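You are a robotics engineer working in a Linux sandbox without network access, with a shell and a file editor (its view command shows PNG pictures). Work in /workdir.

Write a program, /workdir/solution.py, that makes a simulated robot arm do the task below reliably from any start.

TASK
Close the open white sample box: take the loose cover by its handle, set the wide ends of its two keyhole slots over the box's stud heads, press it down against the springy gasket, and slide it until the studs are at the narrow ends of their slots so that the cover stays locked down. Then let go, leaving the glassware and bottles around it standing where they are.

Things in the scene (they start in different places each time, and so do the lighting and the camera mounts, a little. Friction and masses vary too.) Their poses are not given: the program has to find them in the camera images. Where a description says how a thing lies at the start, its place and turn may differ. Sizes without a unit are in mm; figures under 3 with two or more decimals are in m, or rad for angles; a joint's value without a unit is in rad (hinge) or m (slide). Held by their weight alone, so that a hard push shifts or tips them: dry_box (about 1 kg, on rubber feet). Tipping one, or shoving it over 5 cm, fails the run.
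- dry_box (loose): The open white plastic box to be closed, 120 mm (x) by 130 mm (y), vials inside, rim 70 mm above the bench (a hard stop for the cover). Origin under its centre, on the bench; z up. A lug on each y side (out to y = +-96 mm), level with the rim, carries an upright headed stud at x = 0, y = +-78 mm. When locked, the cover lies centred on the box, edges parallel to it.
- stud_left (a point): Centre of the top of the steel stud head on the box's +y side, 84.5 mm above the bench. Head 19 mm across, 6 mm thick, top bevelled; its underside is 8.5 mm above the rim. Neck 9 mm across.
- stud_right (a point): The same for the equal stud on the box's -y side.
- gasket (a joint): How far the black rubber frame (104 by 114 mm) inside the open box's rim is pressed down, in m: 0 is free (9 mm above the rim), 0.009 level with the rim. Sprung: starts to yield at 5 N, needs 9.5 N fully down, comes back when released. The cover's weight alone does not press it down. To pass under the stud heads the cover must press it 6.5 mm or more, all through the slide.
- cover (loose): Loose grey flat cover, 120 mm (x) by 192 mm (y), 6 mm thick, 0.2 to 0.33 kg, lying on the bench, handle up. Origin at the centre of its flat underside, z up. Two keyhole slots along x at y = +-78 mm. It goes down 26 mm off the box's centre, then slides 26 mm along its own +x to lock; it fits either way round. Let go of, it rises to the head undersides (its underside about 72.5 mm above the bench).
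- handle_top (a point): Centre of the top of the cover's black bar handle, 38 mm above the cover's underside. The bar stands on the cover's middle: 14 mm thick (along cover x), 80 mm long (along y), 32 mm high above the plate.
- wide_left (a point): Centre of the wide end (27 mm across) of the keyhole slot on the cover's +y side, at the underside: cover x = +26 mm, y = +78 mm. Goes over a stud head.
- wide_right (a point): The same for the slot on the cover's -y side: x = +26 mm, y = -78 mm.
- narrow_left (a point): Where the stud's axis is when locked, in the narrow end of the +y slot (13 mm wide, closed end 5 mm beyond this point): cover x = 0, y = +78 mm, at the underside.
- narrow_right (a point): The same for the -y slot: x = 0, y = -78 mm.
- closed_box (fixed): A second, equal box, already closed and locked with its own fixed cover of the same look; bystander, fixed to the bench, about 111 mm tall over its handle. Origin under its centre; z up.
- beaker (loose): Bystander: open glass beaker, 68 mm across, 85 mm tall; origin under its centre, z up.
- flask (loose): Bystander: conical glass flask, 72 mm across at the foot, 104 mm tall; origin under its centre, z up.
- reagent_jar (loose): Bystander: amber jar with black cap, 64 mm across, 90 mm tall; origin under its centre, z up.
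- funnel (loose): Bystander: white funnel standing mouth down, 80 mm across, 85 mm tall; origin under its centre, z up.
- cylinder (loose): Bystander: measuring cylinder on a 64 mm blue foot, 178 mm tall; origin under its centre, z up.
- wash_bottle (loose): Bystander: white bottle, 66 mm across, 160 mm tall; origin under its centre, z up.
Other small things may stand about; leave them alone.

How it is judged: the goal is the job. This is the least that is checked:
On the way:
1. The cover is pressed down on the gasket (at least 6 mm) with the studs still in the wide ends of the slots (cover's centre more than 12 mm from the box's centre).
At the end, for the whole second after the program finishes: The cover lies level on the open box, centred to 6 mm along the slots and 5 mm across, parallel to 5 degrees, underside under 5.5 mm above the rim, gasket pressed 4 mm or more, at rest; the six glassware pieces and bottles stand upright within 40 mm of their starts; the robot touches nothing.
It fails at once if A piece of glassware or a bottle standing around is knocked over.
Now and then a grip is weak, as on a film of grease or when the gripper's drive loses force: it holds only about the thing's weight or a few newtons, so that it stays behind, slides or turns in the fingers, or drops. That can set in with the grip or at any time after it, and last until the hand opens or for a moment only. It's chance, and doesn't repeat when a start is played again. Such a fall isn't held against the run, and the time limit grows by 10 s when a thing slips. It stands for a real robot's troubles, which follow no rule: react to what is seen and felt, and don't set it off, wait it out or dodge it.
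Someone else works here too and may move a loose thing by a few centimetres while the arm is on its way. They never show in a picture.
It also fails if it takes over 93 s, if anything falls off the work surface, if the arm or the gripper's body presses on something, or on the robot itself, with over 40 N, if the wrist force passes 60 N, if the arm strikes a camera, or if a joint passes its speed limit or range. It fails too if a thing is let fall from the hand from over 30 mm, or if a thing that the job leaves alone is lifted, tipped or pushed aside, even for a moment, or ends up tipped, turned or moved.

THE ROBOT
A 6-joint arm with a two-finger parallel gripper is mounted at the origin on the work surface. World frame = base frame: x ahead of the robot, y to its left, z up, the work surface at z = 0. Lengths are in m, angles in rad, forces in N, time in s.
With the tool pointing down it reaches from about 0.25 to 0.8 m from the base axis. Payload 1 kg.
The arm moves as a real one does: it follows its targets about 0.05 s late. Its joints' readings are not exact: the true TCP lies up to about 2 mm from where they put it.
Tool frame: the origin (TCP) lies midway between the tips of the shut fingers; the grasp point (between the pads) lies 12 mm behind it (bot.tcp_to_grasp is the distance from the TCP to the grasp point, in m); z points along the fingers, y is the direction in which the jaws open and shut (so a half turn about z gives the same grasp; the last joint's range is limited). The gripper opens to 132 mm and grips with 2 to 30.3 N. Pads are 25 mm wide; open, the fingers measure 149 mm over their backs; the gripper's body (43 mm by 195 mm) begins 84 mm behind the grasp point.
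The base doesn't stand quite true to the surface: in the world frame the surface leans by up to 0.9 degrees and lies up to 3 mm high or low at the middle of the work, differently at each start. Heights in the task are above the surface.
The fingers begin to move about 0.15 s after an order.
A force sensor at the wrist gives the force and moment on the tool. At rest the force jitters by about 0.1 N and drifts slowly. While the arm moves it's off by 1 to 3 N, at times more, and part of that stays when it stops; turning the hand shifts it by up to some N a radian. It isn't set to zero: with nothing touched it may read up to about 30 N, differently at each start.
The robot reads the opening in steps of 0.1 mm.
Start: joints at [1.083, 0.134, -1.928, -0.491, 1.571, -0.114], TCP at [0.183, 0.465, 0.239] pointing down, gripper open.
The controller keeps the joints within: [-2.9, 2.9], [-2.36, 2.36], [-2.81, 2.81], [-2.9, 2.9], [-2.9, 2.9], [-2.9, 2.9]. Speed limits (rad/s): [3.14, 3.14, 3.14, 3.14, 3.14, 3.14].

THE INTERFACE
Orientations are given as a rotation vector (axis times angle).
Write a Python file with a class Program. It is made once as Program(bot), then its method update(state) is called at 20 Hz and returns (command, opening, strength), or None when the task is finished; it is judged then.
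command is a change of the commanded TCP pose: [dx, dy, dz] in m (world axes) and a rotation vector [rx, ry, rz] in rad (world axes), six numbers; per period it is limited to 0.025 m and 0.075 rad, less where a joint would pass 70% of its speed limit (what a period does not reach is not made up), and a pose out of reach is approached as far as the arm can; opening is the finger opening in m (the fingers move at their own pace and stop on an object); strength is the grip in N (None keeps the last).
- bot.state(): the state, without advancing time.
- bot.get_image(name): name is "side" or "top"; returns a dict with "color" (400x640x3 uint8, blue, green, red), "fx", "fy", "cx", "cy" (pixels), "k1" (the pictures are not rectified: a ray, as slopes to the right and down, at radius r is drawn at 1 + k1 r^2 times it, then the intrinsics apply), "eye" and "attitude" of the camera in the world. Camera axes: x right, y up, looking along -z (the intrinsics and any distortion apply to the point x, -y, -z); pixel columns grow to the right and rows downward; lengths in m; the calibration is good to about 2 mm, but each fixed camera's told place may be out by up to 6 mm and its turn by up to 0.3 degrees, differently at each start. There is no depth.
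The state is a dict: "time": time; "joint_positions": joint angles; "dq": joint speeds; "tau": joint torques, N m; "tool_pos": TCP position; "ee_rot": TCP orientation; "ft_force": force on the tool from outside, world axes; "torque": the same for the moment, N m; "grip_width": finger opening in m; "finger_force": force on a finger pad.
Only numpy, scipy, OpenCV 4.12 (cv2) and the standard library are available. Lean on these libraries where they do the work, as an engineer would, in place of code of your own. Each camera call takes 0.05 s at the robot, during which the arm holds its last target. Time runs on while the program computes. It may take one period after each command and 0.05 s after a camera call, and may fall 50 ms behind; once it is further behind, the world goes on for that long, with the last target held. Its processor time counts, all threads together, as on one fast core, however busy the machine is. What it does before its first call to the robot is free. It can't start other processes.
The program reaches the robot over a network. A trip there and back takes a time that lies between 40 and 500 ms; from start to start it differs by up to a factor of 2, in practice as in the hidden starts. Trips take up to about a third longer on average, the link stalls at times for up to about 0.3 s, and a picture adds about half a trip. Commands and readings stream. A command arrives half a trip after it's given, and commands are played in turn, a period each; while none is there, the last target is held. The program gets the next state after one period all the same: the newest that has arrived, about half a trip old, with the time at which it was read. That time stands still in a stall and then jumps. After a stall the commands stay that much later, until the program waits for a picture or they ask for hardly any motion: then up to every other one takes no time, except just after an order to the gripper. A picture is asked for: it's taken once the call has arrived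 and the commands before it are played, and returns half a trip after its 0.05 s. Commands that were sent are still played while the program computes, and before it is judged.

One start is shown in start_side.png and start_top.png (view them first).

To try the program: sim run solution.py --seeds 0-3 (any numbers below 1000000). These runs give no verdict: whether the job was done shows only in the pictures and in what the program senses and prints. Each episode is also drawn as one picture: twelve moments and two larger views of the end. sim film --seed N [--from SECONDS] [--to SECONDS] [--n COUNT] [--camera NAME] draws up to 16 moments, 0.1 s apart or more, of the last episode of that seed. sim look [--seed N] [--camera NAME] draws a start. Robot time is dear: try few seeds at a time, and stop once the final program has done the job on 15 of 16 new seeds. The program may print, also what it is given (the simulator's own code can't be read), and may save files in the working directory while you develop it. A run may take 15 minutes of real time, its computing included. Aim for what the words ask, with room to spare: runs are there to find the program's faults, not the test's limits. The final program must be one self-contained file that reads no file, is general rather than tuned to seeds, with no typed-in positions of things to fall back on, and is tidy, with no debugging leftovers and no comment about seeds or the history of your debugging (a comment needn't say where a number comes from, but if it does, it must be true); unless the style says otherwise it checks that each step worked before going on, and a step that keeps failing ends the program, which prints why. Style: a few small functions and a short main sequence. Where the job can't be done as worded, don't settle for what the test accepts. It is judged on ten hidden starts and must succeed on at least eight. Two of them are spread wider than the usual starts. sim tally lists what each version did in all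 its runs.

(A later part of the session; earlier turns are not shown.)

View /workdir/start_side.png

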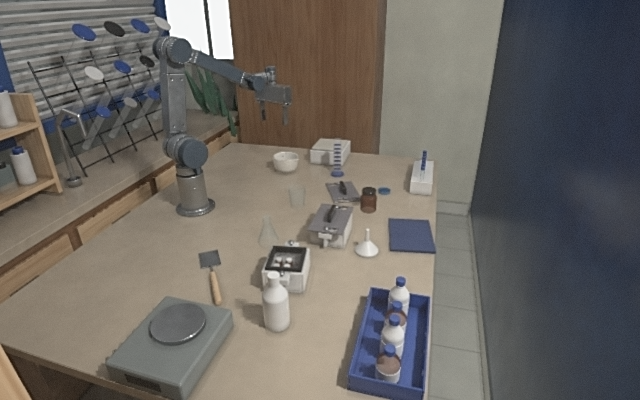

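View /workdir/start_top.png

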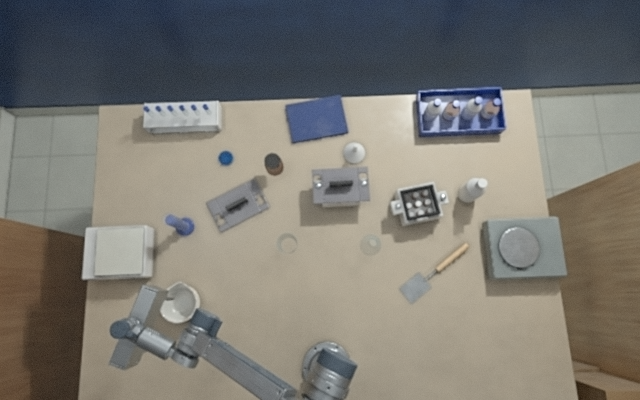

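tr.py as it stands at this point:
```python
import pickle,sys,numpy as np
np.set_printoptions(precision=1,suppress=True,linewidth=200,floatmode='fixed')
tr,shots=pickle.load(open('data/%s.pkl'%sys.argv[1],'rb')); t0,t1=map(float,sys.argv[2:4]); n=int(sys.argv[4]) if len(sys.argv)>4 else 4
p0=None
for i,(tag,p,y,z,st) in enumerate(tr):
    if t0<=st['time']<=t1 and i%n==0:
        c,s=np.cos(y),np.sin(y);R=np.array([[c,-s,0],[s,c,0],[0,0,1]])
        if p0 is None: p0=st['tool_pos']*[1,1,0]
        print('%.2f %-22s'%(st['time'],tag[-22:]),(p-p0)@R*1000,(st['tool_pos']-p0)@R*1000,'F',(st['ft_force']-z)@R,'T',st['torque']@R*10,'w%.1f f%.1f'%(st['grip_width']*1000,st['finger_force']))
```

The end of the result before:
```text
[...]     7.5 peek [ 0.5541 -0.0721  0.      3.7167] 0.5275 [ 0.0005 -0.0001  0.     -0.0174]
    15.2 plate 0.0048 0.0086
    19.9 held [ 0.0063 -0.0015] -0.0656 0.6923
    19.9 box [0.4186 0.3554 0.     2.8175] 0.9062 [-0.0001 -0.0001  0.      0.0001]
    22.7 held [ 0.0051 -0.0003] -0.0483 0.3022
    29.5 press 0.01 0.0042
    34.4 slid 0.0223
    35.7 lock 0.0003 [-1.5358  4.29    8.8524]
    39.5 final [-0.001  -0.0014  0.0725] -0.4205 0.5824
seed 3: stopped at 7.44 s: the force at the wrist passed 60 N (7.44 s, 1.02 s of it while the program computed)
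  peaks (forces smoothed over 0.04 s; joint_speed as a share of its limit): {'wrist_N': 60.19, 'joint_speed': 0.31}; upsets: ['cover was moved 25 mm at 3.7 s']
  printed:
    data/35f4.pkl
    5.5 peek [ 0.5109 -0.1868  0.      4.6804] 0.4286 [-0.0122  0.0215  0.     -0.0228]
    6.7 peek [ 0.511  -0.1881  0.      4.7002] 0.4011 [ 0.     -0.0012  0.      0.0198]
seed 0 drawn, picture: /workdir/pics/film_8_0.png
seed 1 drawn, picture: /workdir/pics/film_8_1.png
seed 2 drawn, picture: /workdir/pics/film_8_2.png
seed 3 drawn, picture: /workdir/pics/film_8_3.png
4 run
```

View /workdir/pics/film_8_3.png

```bash
cd /workdir; python3 tr.py e89d 8 13.2 4;  python3 tr.py e89d 23 33 4; echo; python3 tr.py b1dd 12 16.5 4;  python3 tr.py b1dd 27.5 37.5 4; echo; python3 tr.py ad46 26 31
cat > sh.py <<'E'
import pickle,sys,cv2,numpy as np
from scipy.spatial.transform import Rotation
rows=[]
for f in sys.argv[1:]:
    tr,shots=pickle.load(open('data/%s.pkl'%f,'rb'))
    row=[cv2.resize(s[0]['color'][110:310,150:510],None,fx=1.8,fy=1.8,interpolation=cv2.INTER_CUBIC) for s in shots]
    while len(row)%3: row.append(row[0]*0)
    rows+=[np.hstack(row[i:i+3]) for i in range(0,len(row),3)]
cv2.imwrite('z.png',np.vstack(rows))
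E
python3 sh.py ad46 b1dd
```

View /workdir/z.png

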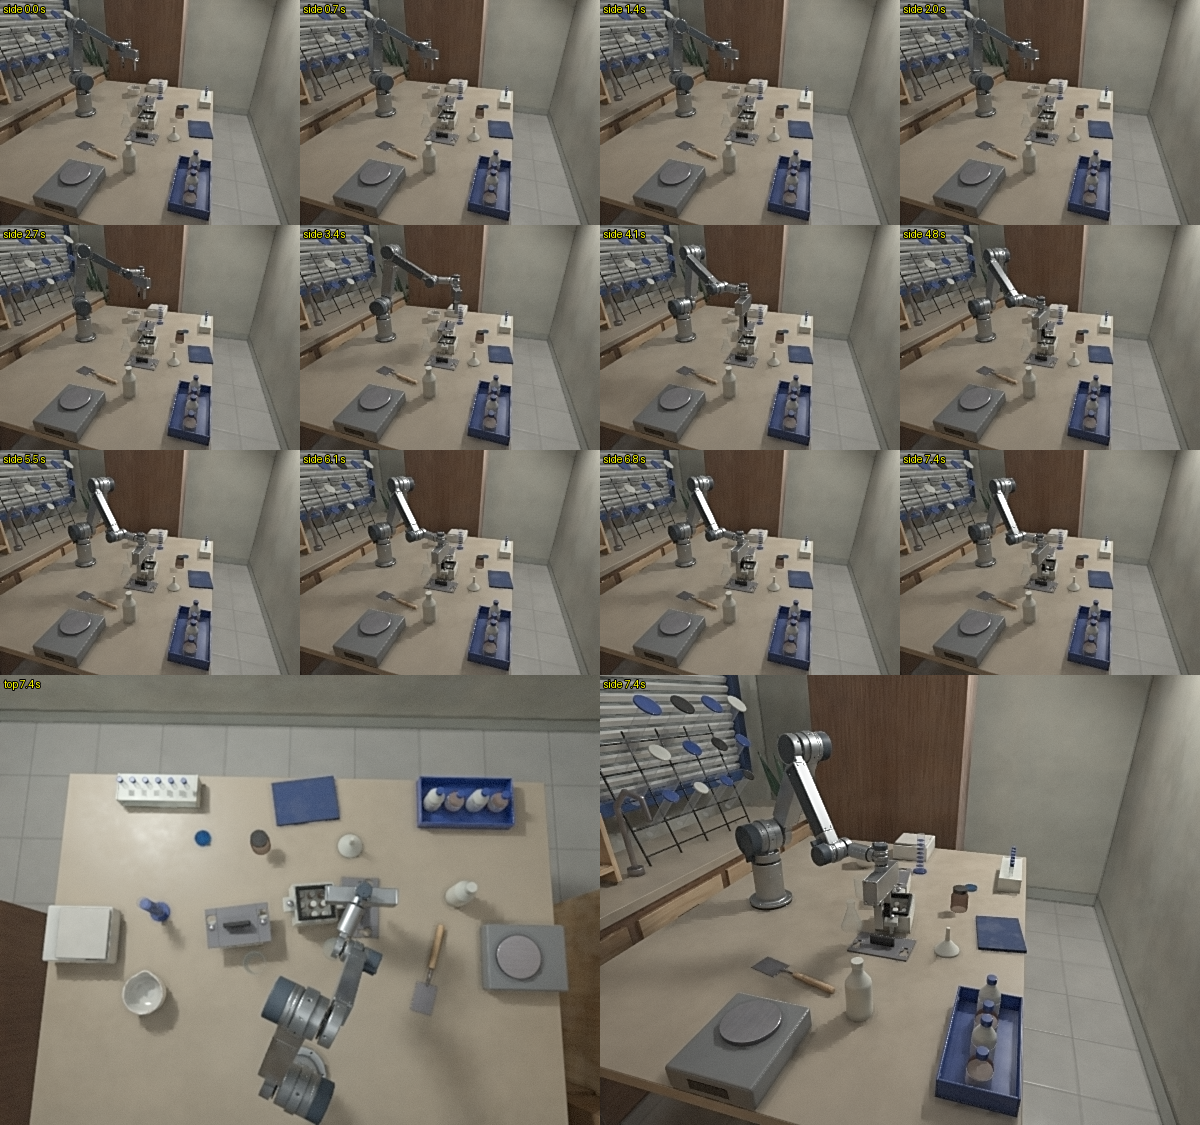

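```text
8.00 pick/move              [-0.9  0.1 22.0] [ 0.0  0.0 85.6] F [  1.0  -7.4 -13.7] T [-3.0 -1.6  0.8] w69.9 f0.0
8.28 ck/feel_down/tare/wait [-0.9  0.1 22.0] [-1.5 -0.5 55.0] F [  0.6  -7.5 -13.7] T [-2.9 -1.5  0.7] w69.9 f0.0
8.47 ck/feel_down/tare/wait [-0.9  0.1 22.0] [-0.1 -0.0 27.3] F [  1.0  -6.9 -14.5] T [-2.9 -1.6  0.6] w69.9 f0.0
8.62 pick/feel_down/tare    [-0.9  0.1 22.0] [-0.4 -0.1 23.3] F [  0.6  -7.0 -13.9] T [-2.9 -1.5  0.7] w69.9 f0.0
8.85 pick/feel_down/tare    [-0.9  0.1 22.0] [-0.2 -0.1 22.9] F [  0.8  -7.3 -13.5] T [-2.9 -1.5  0.7] w69.9 f0.0
9.07 pick/feel_down         [-0.9  0.1 20.2] [ 0.1  0.0 22.2] F [ 0.0  0.2 -0.0] T [-2.8 -1.5  0.7] w69.9 f0.0
9.28 pick/feel_down         [-0.9  0.1 18.4] [-0.5 -0.2 22.3] F [ 0.0 -0.0  0.3] T [-2.9 -1.4  0.7] w69.9 f0.0
9.43 pick/feel_down         [-0.9  0.1 16.7] [-0.7 -0.2 22.4] F [-0.0 -0.0  0.2] T [-2.8 -1.5  0.7] w69.9 f0.0
9.64 pick/feel_down         [-0.9  0.1 15.0] [-0.7 -0.2 20.5] F [-0.4  0.1  0.1] T [-2.9 -1.5  0.6] w69.9 f0.0
9.87 pick/feel_down         [-0.9  0.1 13.2] [-0.8 -0.2 18.6] F [-0.1  0.1 -0.0] T [-2.9 -1.4  0.6] w69.9 f0.0
10.00 pick/feel_down         [-0.9  0.1 11.7] [-0.8 -0.2 17.4] F [-0.1  0.0  0.0] T [-2.8 -1.5  0.6] w69.9 f0.0
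10.28 pick/feel_down         [-0.9  0.1 10.3] [-0.8 -0.2 15.0] F [-0.1 -0.1  0.0] T [-2.9 -1.4  0.7] w69.9 f0.0
10.48 pick/feel_down         [-0.9  0.1  8.5] [-0.8 -0.2 13.2] F [-0.2 -0.2  0.1] T [-2.9 -1.5  0.7] w69.9 f0.0
10.65 pick/feel_down         [-0.9  0.1  6.7] [-0.8 -0.2 11.9] F [-0.1 -0.1  0.2] T [-2.8 -1.5  0.7] w69.9 f0.0
10.89 pick/feel_down         [-0.9  0.1  4.9] [-0.9 -0.2 10.3] F [-0.1  0.0  0.3] T [-2.9 -1.4  0.6] w69.9 f0.0
11.07 pick/feel_down         [-0.9  0.1  3.1] [-0.9 -0.0  8.6] F [ 0.1  0.0 -0.2] T [-2.9 -1.4  0.6] w69.9 f0.0
11.26 pick/move_z/move       [-0.9  0.1  5.3] [-1.6 -0.2  7.9] F [3.1 1.2 9.0] T [ -1.7 -11.2   1.1] w70.1 f4.5
11.47 pick/grip/hold         [-0.9  0.1  8.5] [-3.2 -0.8  8.0] F [ 5.0  1.7 16.8] T [ -0.2 -18.3   1.0] w70.1 f8.6
11.63 pick/grip/hold         [-0.9  0.1  8.5] [-4.1 -1.1  8.1] F [ 7.4  2.8 26.1] T [  1.6 -26.1   1.2] w70.1 f12.9
11.81 pick/grip/hold         [-0.9  0.1  8.5] [-5.4 -1.6  8.2] F [ 8.7  2.9 31.0] T [  2.4 -30.6   1.2] w70.1 f15.5
12.08 pick/grip/wait         [-0.9  0.1  8.5] [-2.8 -0.6  8.0] F [-0.3 -0.0  0.0] T [-2.9 -1.4  0.7] w69.9 f0.0
12.27 pick/grip/wait         [-0.9  0.1  8.5] [-1.5 -0.2  8.2] F [ 0.0  0.1 -0.1] T [-2.9 -1.6  0.7] w41.8 f0.0
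12.47 pick/grip/hold         [-0.9  0.1  8.5] [-1.1 -0.0  8.7] F [-0.3 -0.2 -0.7] T [-3.5 -1.1  0.6] w13.9 f30.0
12.69 pick/move_z/move       [-0.9  0.1  9.6] [-0.8  0.1  8.7] F [-0.3 -0.1 -1.5] T [-3.4 -1.0  0.7] w13.9 f30.0
12.88 pick/move_z/move       [-0.9  0.1 36.0] [-0.7  0.1  8.7] F [-0.2 -0.2 -2.0] T [-3.5 -1.1  0.7] w13.9 f30.0
12.98 pick/move_z/move       [-0.9  0.1 88.8] [-0.7  0.1  8.7] F [-0.1 -0.2 -2.0] T [-3.4 -1.0  0.7] w13.9 f30.0
23.04 press/feel_down        [ 0.1  0.2 84.1] [ 0.0  0.0 89.3] F [-0.0 -0.1  0.3] T [-3.0 -0.8  0.6] w13.9 f30.0
23.32 press/feel_down        [ 0.1  0.2 82.3] [ 0.0 -0.0 86.9] F [ 0.1 -0.2  0.2] T [-3.0 -0.8  0.7] w13.9 f30.0
23.46 press/feel_down        [ 0.1  0.2 80.5] [ 0.0 -0.0 85.8] F [ 2.1 -1.1  3.7] T [-4.0 -3.9  0.6] w13.9 f30.0
23.62 press/feel_down        [ 0.1  0.2 80.3] [-0.4  0.2 85.6] F [ 2.6 -1.0  4.8] T [-4.2 -6.0  0.7] w13.9 f30.0
23.90 press/feel_down        [ 0.1  0.2 78.5] [-0.4  0.2 82.8] F [ 2.1 -1.2  6.1] T [-4.2 -4.7  0.7] w13.9 f30.0
24.03 press/feel_down        [ 0.1  0.2 77.0] [-0.4  0.1 82.2] F [ 2.5 -1.1  6.4] T [-4.4 -5.1  0.6] w13.9 f30.0
24.27 press/feel_down        [ 0.1  0.2 76.4] [-0.4  0.1 81.2] F [ 1.8 -1.2  7.0] T [-4.2 -4.1  0.7] w13.9 f30.0
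24.48 press/feel_down        [ 0.1  0.2 74.6] [-0.4  0.1 79.8] F [ 0.5 -0.8  7.4] T [-3.5 -1.3  0.6] w13.9 f30.0
24.71 press/feel_down        [ 0.1  0.2 73.3] [-0.4  0.1 78.5] F [ 1.4 -1.0  8.3] T [-4.3 -2.8  0.6] w13.9 f30.0
24.90 press/feel_down        [ 0.1  0.2 72.4] [-0.4  0.1 77.7] F [ 2.0 -1.4  8.9] T [-4.7 -4.0  0.7] w13.9 f30.0
25.04 slide                  [ 0.1  0.2 71.8] [-0.4  0.1 76.7] F [ 7.6 -3.5 17.6] T [ -8.8 -15.5   0.7] w13.9 f30.0
25.32 slide                  [ 0.1  0.2 72.0] [-1.6  0.6 76.6] F [ 9.8 -3.5 25.3] T [-10.0 -22.7   0.5] w13.9 f30.1
25.52 slide                  [-0.3  0.2 72.3] [-2.0  0.7 76.6] F [10.4 -3.8 27.3] T [-10.6 -24.6   0.4] w13.9 f30.1
25.64 slide                  [-1.9  0.1 72.7] [-2.3  0.9 76.6] F [11.1 -4.1 29.7] T [-11.2 -26.1   0.4] w13.9 f30.1
25.78 slide                  [-3.5  0.1 73.1] [-2.3  0.8 76.6] F [10.9 -4.1 29.9] T [-11.2 -26.2   0.5] w13.9 f30.1
26.09 slide                  [-5.1  0.0 73.6] [-2.3  0.9 76.6] F [11.0 -3.8 29.8] T [-11.2 -26.2   0.5] w13.9 f30.1
26.31 slide                  [-6.7 -0.0 74.0] [-2.4  0.9 76.6] F [11.2 -3.1 30.1] T [ -9.8 -26.6   0.5] w13.9 f30.1
26.47 slide                  [-8.3 -0.0 74.3] [-3.5  1.1 76.6] F [11.1 -1.9 28.6] T [ -7.4 -26.1   0.6] w13.9 f30.1
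26.72 slide                  [-9.9 -0.0 74.7] [-5.0  1.3 76.6] F [10.8 -1.0 26.3] T [ -5.7 -24.7   0.7] w13.9 f30.1
26.89 slide                  [-11.5  -0.0  75.0] [-6.1  1.4 76.6] F [10.5 -0.5 24.9] T [ -4.7 -23.6   0.7] w13.9 f30.0
26.92 slide                  [-13.1  -0.0  75.3] [-6.3  1.4 76.6] F [10.4 -0.4 24.6] T [ -4.6 -23.4   0.7] w13.9 f30.0
27.27 slide                  [-14.7  -0.0  75.5] [-8.7  1.4 76.6] F [ 9.3  0.1 21.8] T [ -3.3 -20.7   0.5] w13.9 f30.0
27.46 slide                  [-16.3  -0.0  75.7] [-9.9  1.4 76.6] F [ 9.2  0.3 20.7] T [ -2.9 -19.7   0.3] w13.9 f30.0
27.63 slide                  [-17.9  -0.0  75.8] [-11.1   1.3  76.6] F [ 9.0  0.2 19.9] T [ -2.7 -18.8   0.4] w13.9 f30.0
27.92 slide                  [-19.5  -0.0  76.0] [-13.1   1.2  76.6] F [ 8.5  0.5 18.5] T [ -2.4 -17.5   0.3] w13.9 f30.0
28.07 slide                  [-21.1  -0.0  76.1] [-14.3   1.2  76.6] F [ 8.3  0.5 17.9] T [ -2.3 -16.9   0.3] w13.9 f30.0
28.32 slide                  [-22.7  -0.0  76.2] [-16.1   1.1  76.6] F [ 8.3  0.3 16.9] T [ -2.2 -16.1   0.3] w13.9 f30.0
28.42 slide                  [-24.3  -0.0  76.3] [-16.9   1.1  76.6] F [ 8.3  0.4 17.0] T [ -2.2 -15.8   0.4] w13.9 f30.0
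28.59 slide                  [-25.9  -0.0  76.4] [-18.2   1.0  76.6] F [ 7.8  0.4 16.1] T [ -2.1 -15.3   0.4] w13.9 f30.0
28.92 slide                  [-27.5  -0.0  76.5] [-20.5   0.9  76.6] F [ 7.9  0.4 15.8] T [ -2.2 -15.0   0.4] w13.9 f30.0
29.07 slide                  [-27.9  -0.0  76.5] [-21.5   0.9  76.6] F [ 7.4  0.2 15.3] T [ -2.2 -14.5   0.4] w13.9 f30.0
29.31 slide                  [-27.9  -0.0  76.6] [-23.4   0.9  76.6] F [ 7.6  0.3 15.0] T [ -2.1 -14.1   0.4] w13.9 f30.0
29.52 slide                  [-27.9  -0.0  76.6] [-25.0   0.8  76.6] F [ 7.7 -0.0 14.6] T [ -2.1 -13.8   0.4] w13.9 f30.0
29.69 slide                  [-27.9  -0.0  76.6] [-26.2   0.8  76.5] F [ 7.1  0.2 13.9] T [ -2.1 -13.3   0.4] w13.9 f30.0
29.84 is_locked/move_z/move  [-27.9  -0.0  77.1] [-26.2   0.8  76.5] F [ 6.9  0.4 14.1] T [ -1.9 -13.0   0.4] w13.9 f30.0
30.01 is_locked/hold         [-27.9  -0.0  79.8] [-26.2   0.8  76.6] F [ 6.9  0.3 14.1] T [ -1.9 -12.8   0.4] w13.9 f30.0
30.15 is_locked/hold         [-27.9  -0.0  79.8] [-26.2   0.8  76.5] F [ 6.9  0.4 14.1] T [ -1.8 -12.7   0.4] w13.9 f30.0
30.48 is_locked/hold         [-27.9  -0.0  79.8] [-26.2   0.8  76.6] F [ 6.1  0.5 13.8] T [ -1.3 -11.2   0.4] w13.9 f30.0
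30.64 is_locked/hold         [-27.9  -0.0  79.8] [-26.2   0.8  76.6] F [ 3.3  1.4 12.4] T [ 0.7 -4.7  0.4] w13.9 f30.0
30.89 is_locked/hold         [-27.9  -0.0  79.8] [-26.1   0.8  76.6] F [ 2.7  1.5 11.4] T [ 1.3 -2.9  0.5] w13.9 f30.0
31.08 is_locked/hold         [-27.9  -0.0  79.8] [-26.1   0.8  76.6] F [ 2.6  1.5 11.3] T [ 1.3 -2.9  0.5] w13.9 f30.0
31.32 let_go/wait            [-27.9  -0.0  79.8] [-26.1   0.8  76.6] F [ 2.7  1.4 11.5] T [ 1.3 -2.8  0.4] w13.9 f30.0
31.46 let_go/wait            [-27.9  -0.0  79.8] [-26.1   0.8  76.6] F [ 2.7  1.5 11.4] T [ 1.4 -2.8  0.4] w13.9 f30.0
31.62 let_go/wait            [-27.9  -0.0  79.8] [-26.1   0.8  76.6] F [ 2.6  1.6 11.4] T [ 1.3 -2.8  0.4] w13.9 f30.0
31.82 let_go/wait            [-27.9  -0.0  79.8] [-26.1   0.8  76.6] F [ 2.5  1.4 11.5] T [ 1.2 -2.8  0.3] w13.9 f30.0
32.05 step_aside/move_z/move [-27.9  -0.0  89.9] [-25.2   0.4  75.8] F [ 6.0 -0.0  9.8] T [ -3.3 -10.5   0.9] w42.3 f3.7
32.30 step_aside/move_z/move [-27.9  -0.0 128.9] [-25.2   0.4  75.8] F [ 5.6 -0.0 10.0] T [ -3.1 -10.2   0.9] w44.9 f3.7
32.50 step_aside/move_z/move [-27.9  -0.0 177.5] [-25.2   0.4  75.8] F [ 6.1 -0.2 10.1] T [ -3.3 -10.4   0.8] w45.0 f3.7
32.72 step_aside/move_z/move [-27.9  -0.0 210.4] [-23.9  -0.3  80.3] F [-0.3 -0.3  1.3] T [-2.9 -0.7  0.8] w45.0 f0.0
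32.86 step_aside/move        [-28.2  -5.1 215.0] [-23.0  -1.2 102.5] F [-0.1  0.2  1.5] T [-2.9 -0.7  0.7] w45.0 f0.0

12.12 pick/feel_down         [0.1 0.2 8.2] [ 0.0  0.0 11.2] F [-0.2 -0.0  0.0] T [-0.1  1.9  0.4] w69.9 f0.0
12.30 pick/feel_down         [0.1 0.2 7.4] [-0.3  0.3 10.2] F [-0.2 -0.0  0.2] T [-0.0  1.9  0.4] w69.9 f0.0
12.48 pick/feel_down         [0.1 0.2 6.0] [-0.2  0.2  9.0] F [-0.1  0.2  0.1] T [-0.0  1.9  0.4] w69.9 f0.0
12.70 pick/feel_down         [0.1 0.2 5.5] [-0.1  0.1  8.5] F [-0.0  0.2  0.3] T [0.0 1.8 0.3] w69.9 f0.0
12.90 pick/feel_down         [0.1 0.2 5.4] [-0.2  0.2  8.4] F [-0.1 -0.1  0.2] T [0.0 1.9 0.3] w69.9 f0.0
13.02 pick/feel_down         [0.1 0.2 4.1] [ 0.0 -0.0  7.1] F [-0.0  0.0  0.1] T [0.0 2.0 0.4] w69.9 f0.0
13.22 pick/feel_down         [0.1 0.2 3.0] [-0.1  0.2  6.0] F [-0.0 -0.1  0.1] T [-0.0  2.0  0.3] w69.9 f0.0
13.52 pick/feel_down         [0.1 0.2 2.9] [-0.2  0.2  5.9] F [ 0.0 -0.1  0.2] T [0.0 2.0 0.4] w69.9 f0.0
13.70 pick/feel_down         [0.1 0.2 1.9] [-0.2  0.2  4.9] F [ 1.7 -1.3  4.2] T [-2.9  0.2  0.9] w69.9 f2.1
13.93 pick/move_z/move       [0.1 0.2 5.0] [-0.9  0.9  4.8] F [ 2.2 -2.0  7.7] T [-4.3 -0.0  1.2] w69.9 f3.9
14.12 pick/grip/hold         [0.1 0.2 8.1] [-1.0  1.0  4.8] F [ 2.5 -1.8  7.3] T [-4.3  0.1  1.1] w69.9 f3.8
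14.28 pick/grip/hold         [0.1 0.2 8.1] [-1.3  1.3  4.7] F [ 3.2 -2.6 10.6] T [-5.6 -0.1  1.3] w69.9 f5.3
14.49 pick/grip/hold         [0.1 0.2 8.1] [-1.2  1.2  4.9] F [-1.2  0.6  2.1] T [ 1.1  5.0 -0.1] w69.9 f1.1
14.68 pick/grip/wait         [0.1 0.2 8.1] [-0.8  0.8  7.4] F [-0.2 -0.2 -0.0] T [-0.0  2.0  0.4] w69.9 f0.0
14.88 pick/grip/wait         [0.1 0.2 8.1] [-0.8  0.8  8.5] F [-0.0 -0.1 -0.2] T [0.0 1.9 0.3] w43.7 f0.0
15.11 pick/grip/hold         [0.1 0.2 8.1] [-0.3  0.4  8.6] F [-0.3 -0.3 -1.0] T [0.4 3.6 0.2] w13.9 f29.9
15.30 pick/move_z/move       [ 0.1  0.2 12.7] [-0.2  0.4  8.6] F [-0.7  0.4 -0.1] T [1.5 4.6 0.1] w13.9 f29.9
15.52 pick/move_z/move       [ 0.1  0.2 47.1] [-0.1  0.2  8.7] F [-0.4  0.3 -0.6] T [1.1 3.9 0.1] w13.9 f29.9
15.69 pick/move_z/move       [  0.1   0.2 103.8] [-0.0  0.2  8.6] F [-0.6  0.2 -0.7] T [1.2 4.0 0.1] w13.9 f29.9
15.80 pick/move_z/move       [  0.1   0.2 163.3] [ 0.2 -0.1  8.8] F [-0.7  0.1 -2.0] T [1.3 3.0 0.4] w13.9 f29.9
16.10 pick/move_z/move       [  0.1   0.2 204.8] [ 1.9 -1.8 52.4] F [-0.2 -0.6 -3.0] T [0.4 2.3 0.3] w13.9 f29.9
16.27 ine_up/step_aside/move [  0.0   0.1 215.0] [ 3.4 -3.4 99.3] F [-0.2  0.0 -3.0] T [0.0 2.0 0.3] w13.9 f29.9
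16.46 ine_up/step_aside/move [ -2.5  -3.0 215.0] [  2.4  -2.6 158.2] F [ 0.5  0.1 -2.8] T [0.1 2.0 0.4] w13.9 f29.9
27.56 press/feel_down        [ 0.1 -0.2 90.4] [ 0.0  0.0 95.4] F [-0.1 -0.4 -0.2] T [ 0.5  1.7 -0.4] w13.9 f29.9
27.74 press/feel_down        [ 0.1 -0.2 88.8] [ 0.1  0.1 93.9] F [-0.0  0.4  0.1] T [ 0.7  1.7 -0.5] w13.9 f29.9
27.95 press/feel_down        [ 0.1 -0.2 87.8] [ 0.2  0.2 93.0] F [-0.9 -0.9  2.1] T [-0.6  2.2 -0.6] w13.9 f29.9
28.15 press/feel_down        [ 0.1 -0.2 86.8] [ 0.4  0.5 91.9] F [-1.5 -2.4  4.8] T [-1.8  2.7 -0.6] w13.9 f29.9
28.36 press/feel_down        [ 0.1 -0.2 85.0] [ 0.4  0.5 90.0] F [-1.5 -2.1  5.9] T [-0.8  2.2 -0.5] w13.9 f29.9
28.54 press/feel_down        [ 0.1 -0.2 83.8] [ 0.4  0.5 88.9] F [-1.1 -1.5  6.3] T [ 0.5  1.7 -0.5] w13.9 f29.9
28.77 press/feel_down        [ 0.1 -0.2 82.8] [ 0.3  0.5 87.9] F [-1.0 -1.2  7.0] T [ 1.4  1.4 -0.4] w13.9 f29.9
28.97 press/feel_down        [ 0.1 -0.2 81.0] [ 0.3  0.5 86.0] F [-0.8 -0.8  7.5] T [ 2.9  0.7 -0.5] w13.9 f30.0
29.14 press/feel_down        [ 0.1 -0.2 80.0] [ 0.3  0.5 85.1] F [-1.0 -1.2  8.1] T [ 2.7  1.0 -0.5] w13.9 f30.0
29.36 press/feel_down        [ 0.1 -0.2 79.0] [ 0.3  0.5 84.2] F [-1.3 -1.5  8.7] T [ 1.8  1.8 -0.5] w13.9 f30.0
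29.53 slide                  [ 0.1 -0.2 78.0] [ 0.3  0.4 82.8] F [-3.7 -9.4 19.0] T [-11.3   8.6  -0.4] w13.9 f30.0
29.73 slide                  [ 0.1 -0.4 78.2] [ 0.6  0.9 82.8] F [-5.0 -8.8 21.2] T [-12.0  11.9  -0.4] w13.9 f30.0
29.90 slide                  [ 0.5 -0.6 78.5] [ 0.9  1.5 82.7] F [ -6.2 -10.4  27.0] T [-16.7  15.2  -0.7] w13.9 f30.0
30.13 slide                  [ 2.1 -0.8 78.9] [ 1.3  2.2 82.7] F [ -7.6 -12.2  34.4] T [-22.1  19.4  -0.9] w13.9 f30.1
30.35 slide                  [ 3.7 -1.1 79.4] [ 1.4  2.3 82.7] F [ -7.6 -12.0  34.1] T [-22.1  19.3  -0.9] w13.9 f30.1
30.57 slide                  [ 5.3 -1.3 79.9] [ 1.4  2.3 82.7] F [ -7.5 -12.1  33.7] T [-22.1  19.4  -1.2] w13.9 f30.1
30.63 slide                  [ 6.9 -1.5 80.4] [ 1.4  2.2 82.7] F [ -7.9 -12.1  33.8] T [-22.1  19.4  -1.8] w13.9 f30.1
30.94 slide                  [ 8.5 -1.8 80.9] [ 1.4  2.3 82.7] F [-8.0 -9.6 33.9] T [-17.6  19.4  -3.9] w13.9 f30.1
31.02 slide                  [10.1 -1.9 81.4] [ 1.4  2.3 82.7] F [-9.4 -9.4 35.1] T [-17.2  21.6  -4.3] w13.9 f30.1
31.38 slide                  [11.7 -2.1 81.8] [ 1.8  2.3 82.8] F [-10.5  -3.3  27.3] T [-6.4 21.4 -3.9] w13.9 f30.0
31.55 slide                  [13.3 -2.1 82.0] [ 2.4  2.2 82.8] F [-9.0  1.9 18.5] T [ 3.4 16.9 -2.1] w13.9 f30.0
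31.73 slide                  [14.9 -2.0 82.1] [ 3.4  1.9 82.8] F [-8.8  2.3 17.4] T [ 4.8 15.9 -0.8] w13.9 f30.0
31.90 slide                  [16.5 -2.0 82.2] [ 4.7  1.5 82.8] F [-7.8  2.6 15.1] T [ 6.2 14.0 -0.4] w13.9 f30.0
32.12 slide                  [18.1 -2.0 82.3] [ 6.3  1.0 82.8] F [-8.1  1.6 14.2] T [ 5.3 13.6 -0.2] w13.9 f30.0
32.38 slide                  [19.7 -2.0 82.3] [ 8.3  0.7 82.8] F [-8.2  0.7 14.8] T [ 3.6 14.0 -0.2] w13.9 f30.0
32.52 slide                  [21.3 -2.0 82.3] [ 9.4  0.6 82.8] F [-8.2  0.3 14.8] T [ 3.4 13.9 -0.1] w13.9 f30.0
32.68 slide                  [22.9 -2.0 82.4] [10.7  0.5 82.8] F [-8.2 -0.1 14.7] T [ 3.0 13.8 -0.1] w13.9 f30.0
32.82 slide                  [24.5 -2.0 82.4] [11.8  0.5 82.8] F [-8.2 -0.1 14.7] T [ 2.9 13.7 -0.1] w13.9 f30.0
33.11 slide                  [26.1 -2.0 82.5] [14.1  0.5 82.8] F [-8.2 -0.0 14.7] T [ 2.9 13.6 -0.2] w13.9 f30.0
33.23 slide                  [27.7 -2.0 82.5] [15.1  0.5 82.8] F [-8.1 -0.3 14.3] T [ 2.9 13.5 -0.1] w13.9 f30.0
33.57 slide                  [28.1 -2.0 82.5] [17.8  0.4 82.8] F [-8.3 -0.2 14.2] T [ 2.9 13.5 -0.0] w13.9 f30.0
33.77 slide                  [28.1 -2.0 82.6] [19.4  0.4 82.8] F [-7.9 -0.2 14.5] T [ 3.0 13.4  0.0] w13.9 f30.0
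33.89 slide                  [28.1 -2.0 82.6] [20.4  0.4 82.8] F [-8.0 -0.4 14.2] T [ 2.9 13.3 -0.1] w13.9 f30.0
34.02 slide                  [28.1 -2.0 82.6] [21.4  0.4 82.8] F [-7.7 -0.3 14.0] T [ 3.0 13.1 -0.1] w13.9 f30.0
34.35 is_locked/move_z/move  [28.1 -2.0 83.1] [22.5  0.4 82.8] F [-7.5  0.1 13.5] T [ 3.4 12.8 -0.1] w13.9 f30.0
34.47 is_locked/hold         [28.1 -2.0 86.0] [22.5  0.4 82.8] F [-7.4  0.2 13.5] T [ 3.4 12.8  0.0] w13.9 f30.0
34.65 is_locked/hold         [28.1 -2.0 86.0] [22.5  0.4 82.8] F [-7.4  0.1 13.3] T [ 3.4 12.9 -0.0] w13.9 f30.0
34.96 is_locked/hold         [28.1 -2.0 86.0] [22.5  0.4 82.8] F [-6.6  1.6 13.8] T [ 6.8 10.4 -0.0] w13.9 f30.0
35.08 is_locked/hold         [28.1 -2.0 86.0] [22.8 -0.0 83.1] F [-2.8  3.1  8.7] T [10.6  3.3  1.3] w13.9 f30.1
35.31 is_locked/hold         [28.1 -2.0 86.0] [22.9 -0.1 83.1] F [-2.9  3.4  8.7] T [11.1  3.6  1.5] w13.9 f30.1
35.56 is_locked/hold         [28.1 -2.0 86.0] [22.9 -0.1 83.1] F [-2.9  3.3  8.6] T [11.0  3.7  1.4] w13.9 f30.1
35.68 let_go/wait            [28.1 -2.0 86.0] [22.9 -0.1 83.1] F [-2.8  3.6  8.9] T [11.0  3.7  1.5] w13.9 f30.1
35.94 let_go/wait            [28.1 -2.0 86.0] [22.9 -0.1 83.1] F [-3.0  3.5  8.6] T [11.1  3.7  1.5] w13.9 f30.1
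36.16 let_go/wait            [28.1 -2.0 86.0] [22.9 -0.1 83.1] F [-3.0  3.5  8.6] T [11.0  3.7  1.4] w13.9 f30.1
36.38 let_go/wait            [28.1 -2.0 86.0] [22.9 -0.1 83.1] F [-2.9  3.5  8.6] T [11.0  3.6  1.5] w13.9 f30.1
36.49 step_aside/move_z/move [28.1 -2.0 87.1] [23.7 -2.3 82.0] F [-0.2  0.0  2.7] T [ 0.4  1.7 -0.5] w30.6 f0.0
36.74 step_aside/move_z/move [ 28.1  -2.0 111.6] [26.4 -3.1 83.7] F [-0.3 -0.0  2.7] T [ 0.4  1.7 -0.4] w45.0 f0.0
36.96 step_aside/move_z/move [ 28.1  -2.0 156.4] [27.7 -2.2 85.8] F [-0.0  0.1  2.5] T [ 0.3  1.8 -0.4] w45.0 f0.0
37.16 step_aside/move_z/move [ 28.1  -2.0 198.2] [27.8 -2.1 86.4] F [ 0.1 -0.0  2.1] T [ 0.5  1.8 -0.4] w45.0 f0.0
37.30 step_aside/move_z/move [ 28.1  -2.0 215.0] [27.3 -2.9 95.9] F [ 0.2 -0.4  1.7] T [ 0.4  1.8 -0.4] w45.0 f0.0

26.02 press/feel_down        [  0.5 -21.4 102.7] [  0.0   0.0 108.9] F [-0.0 -0.1 -0.1] T [-1.8  0.2 -0.2] w13.9 f30.0
26.23 press/feel_down        [  0.5 -21.4 101.3] [ -0.0   0.0 107.6] F [-0.1 -0.1 -0.0] T [-1.8  0.2 -0.2] w13.9 f30.0
26.47 press/feel_down        [  0.5 -21.4  99.6] [ -0.1   0.0 105.5] F [-0.1 -0.0 -0.3] T [-1.8  0.2 -0.1] w13.9 f30.0
26.60 press/feel_down        [  0.5 -21.4  98.2] [ -0.0   0.0 104.5] F [-0.1 -0.1 -0.1] T [-1.7  0.2 -0.1] w13.9 f30.0
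26.80 press/feel_down        [  0.5 -21.4  96.6] [ -0.1   0.1 102.8] F [-0.4 -0.3  0.1] T [-1.8  0.3 -0.2] w13.9 f30.0
27.00 press/feel_down        [  0.5 -21.4  95.3] [  0.0  -0.0 101.6] F [-0.0 -0.2  0.1] T [-1.8  0.2 -0.2] w13.9 f30.0
27.24 press/feel_down        [  0.5 -21.4  93.5] [ 0.0  0.0 99.8] F [-0.0 -0.1  0.2] T [-1.7  0.2 -0.2] w13.9 f30.0
27.47 press/feel_down        [  0.5 -21.4  91.8] [-0.0  0.0 97.8] F [-0.3 -0.1 -0.2] T [-1.8  0.2 -0.2] w13.9 f30.0
27.63 press/feel_down        [  0.5 -21.4  90.1] [-0.0  0.0 96.4] F [-0.1 -0.1 -0.0] T [-1.6  0.2 -0.2] w13.9 f30.0
27.86 press/feel_down        [  0.5 -21.4  88.3] [-0.0  0.0 94.4] F [-0.1 -0.1  0.0] T [-1.7  0.2 -0.2] w13.9 f30.0
28.03 press/feel_down        [  0.5 -21.4  86.6] [-0.0  0.0 92.8] F [ 0.1 -0.1  0.0] T [-1.7  0.2 -0.2] w13.9 f30.0
28.25 press/feel_down        [  0.5 -21.4  84.9] [ 0.1 -0.0 91.2] F [-0.7 -0.2  1.7] T [-0.3  0.9  0.2] w13.9 f30.0
28.47 press/feel_down        [  0.5 -21.4  84.3] [ 1.0 -0.3 90.5] F [-1.8 -0.2  7.6] T [3.6 2.1 1.1] w13.9 f30.0
28.65 press/feel_down        [  0.5 -21.4  83.2] [ 1.4 -0.5 89.5] F [-2.3 -1.4  8.6] T [1.7 2.0 0.8] w13.9 f30.0
28.79 press/feel_down        [  0.5 -21.4  82.4] [ 1.7 -0.7 88.6] F [-1.9 -1.5  8.8] T [1.3 1.9 0.6] w13.9 f30.0
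28.92 press/feel_down        [  0.5 -21.4  82.1] [ 1.8 -0.7 88.3] F [-2.4 -1.6  9.2] T [1.5 2.6 1.0] w13.9 f30.0
29.18 hold                   [  0.5 -21.4  81.4] [ 2.1 -0.8 87.7] F [-4.3  0.1 13.7] T [4.2 6.1 0.7] w13.9 f30.0
29.32 hold                   [  0.5 -21.4  81.4] [ 2.3 -0.9 87.6] F [-4.8  0.8 14.8] T [5.6 7.6 0.7] w13.9 f30.0
29.63 hold                   [  0.5 -21.4  81.4] [ 2.7 -1.1 87.6] F [-5.8  1.3 17.8] T [ 6.8  9.6 -0.1] w13.9 f30.0
29.83 hold                   [  0.5 -21.4  81.4] [ 2.9 -1.3 87.2] F [-6.6  0.1 18.7] T [ 4.1 10.6  0.1] w13.9 f30.0
30.04 hold                   [  0.5 -21.4  81.4] [ 2.9 -1.3 87.2] F [-6.4 -0.0 18.7] T [ 4.1 10.7  0.0] w13.9 f30.0
30.26 hold                   [  0.5 -21.4  81.4] [ 2.9 -1.3 87.2] F [-6.7 -0.1 18.7] T [ 4.0 10.7  0.0] w13.9 f30.0
30.45 hold                   [  0.5 -21.4  81.4] [ 2.9 -1.3 87.2] F [-6.5  0.0 18.6] T [ 4.0 10.8 -0.0] w13.9 f30.0
30.67 hold                   [  0.5 -21.4  81.4] [ 2.9 -1.3 87.2] F [-6.5 -0.0 18.6] T [ 4.1 10.7  0.0] w13.9 f30.0
30.81 look/hold              [  0.5 -21.4  81.4] [ 2.9 -1.3 87.2] F [-6.6  0.0 18.8] T [ 4.1 10.7  0.0] w13.9 f30.0
```

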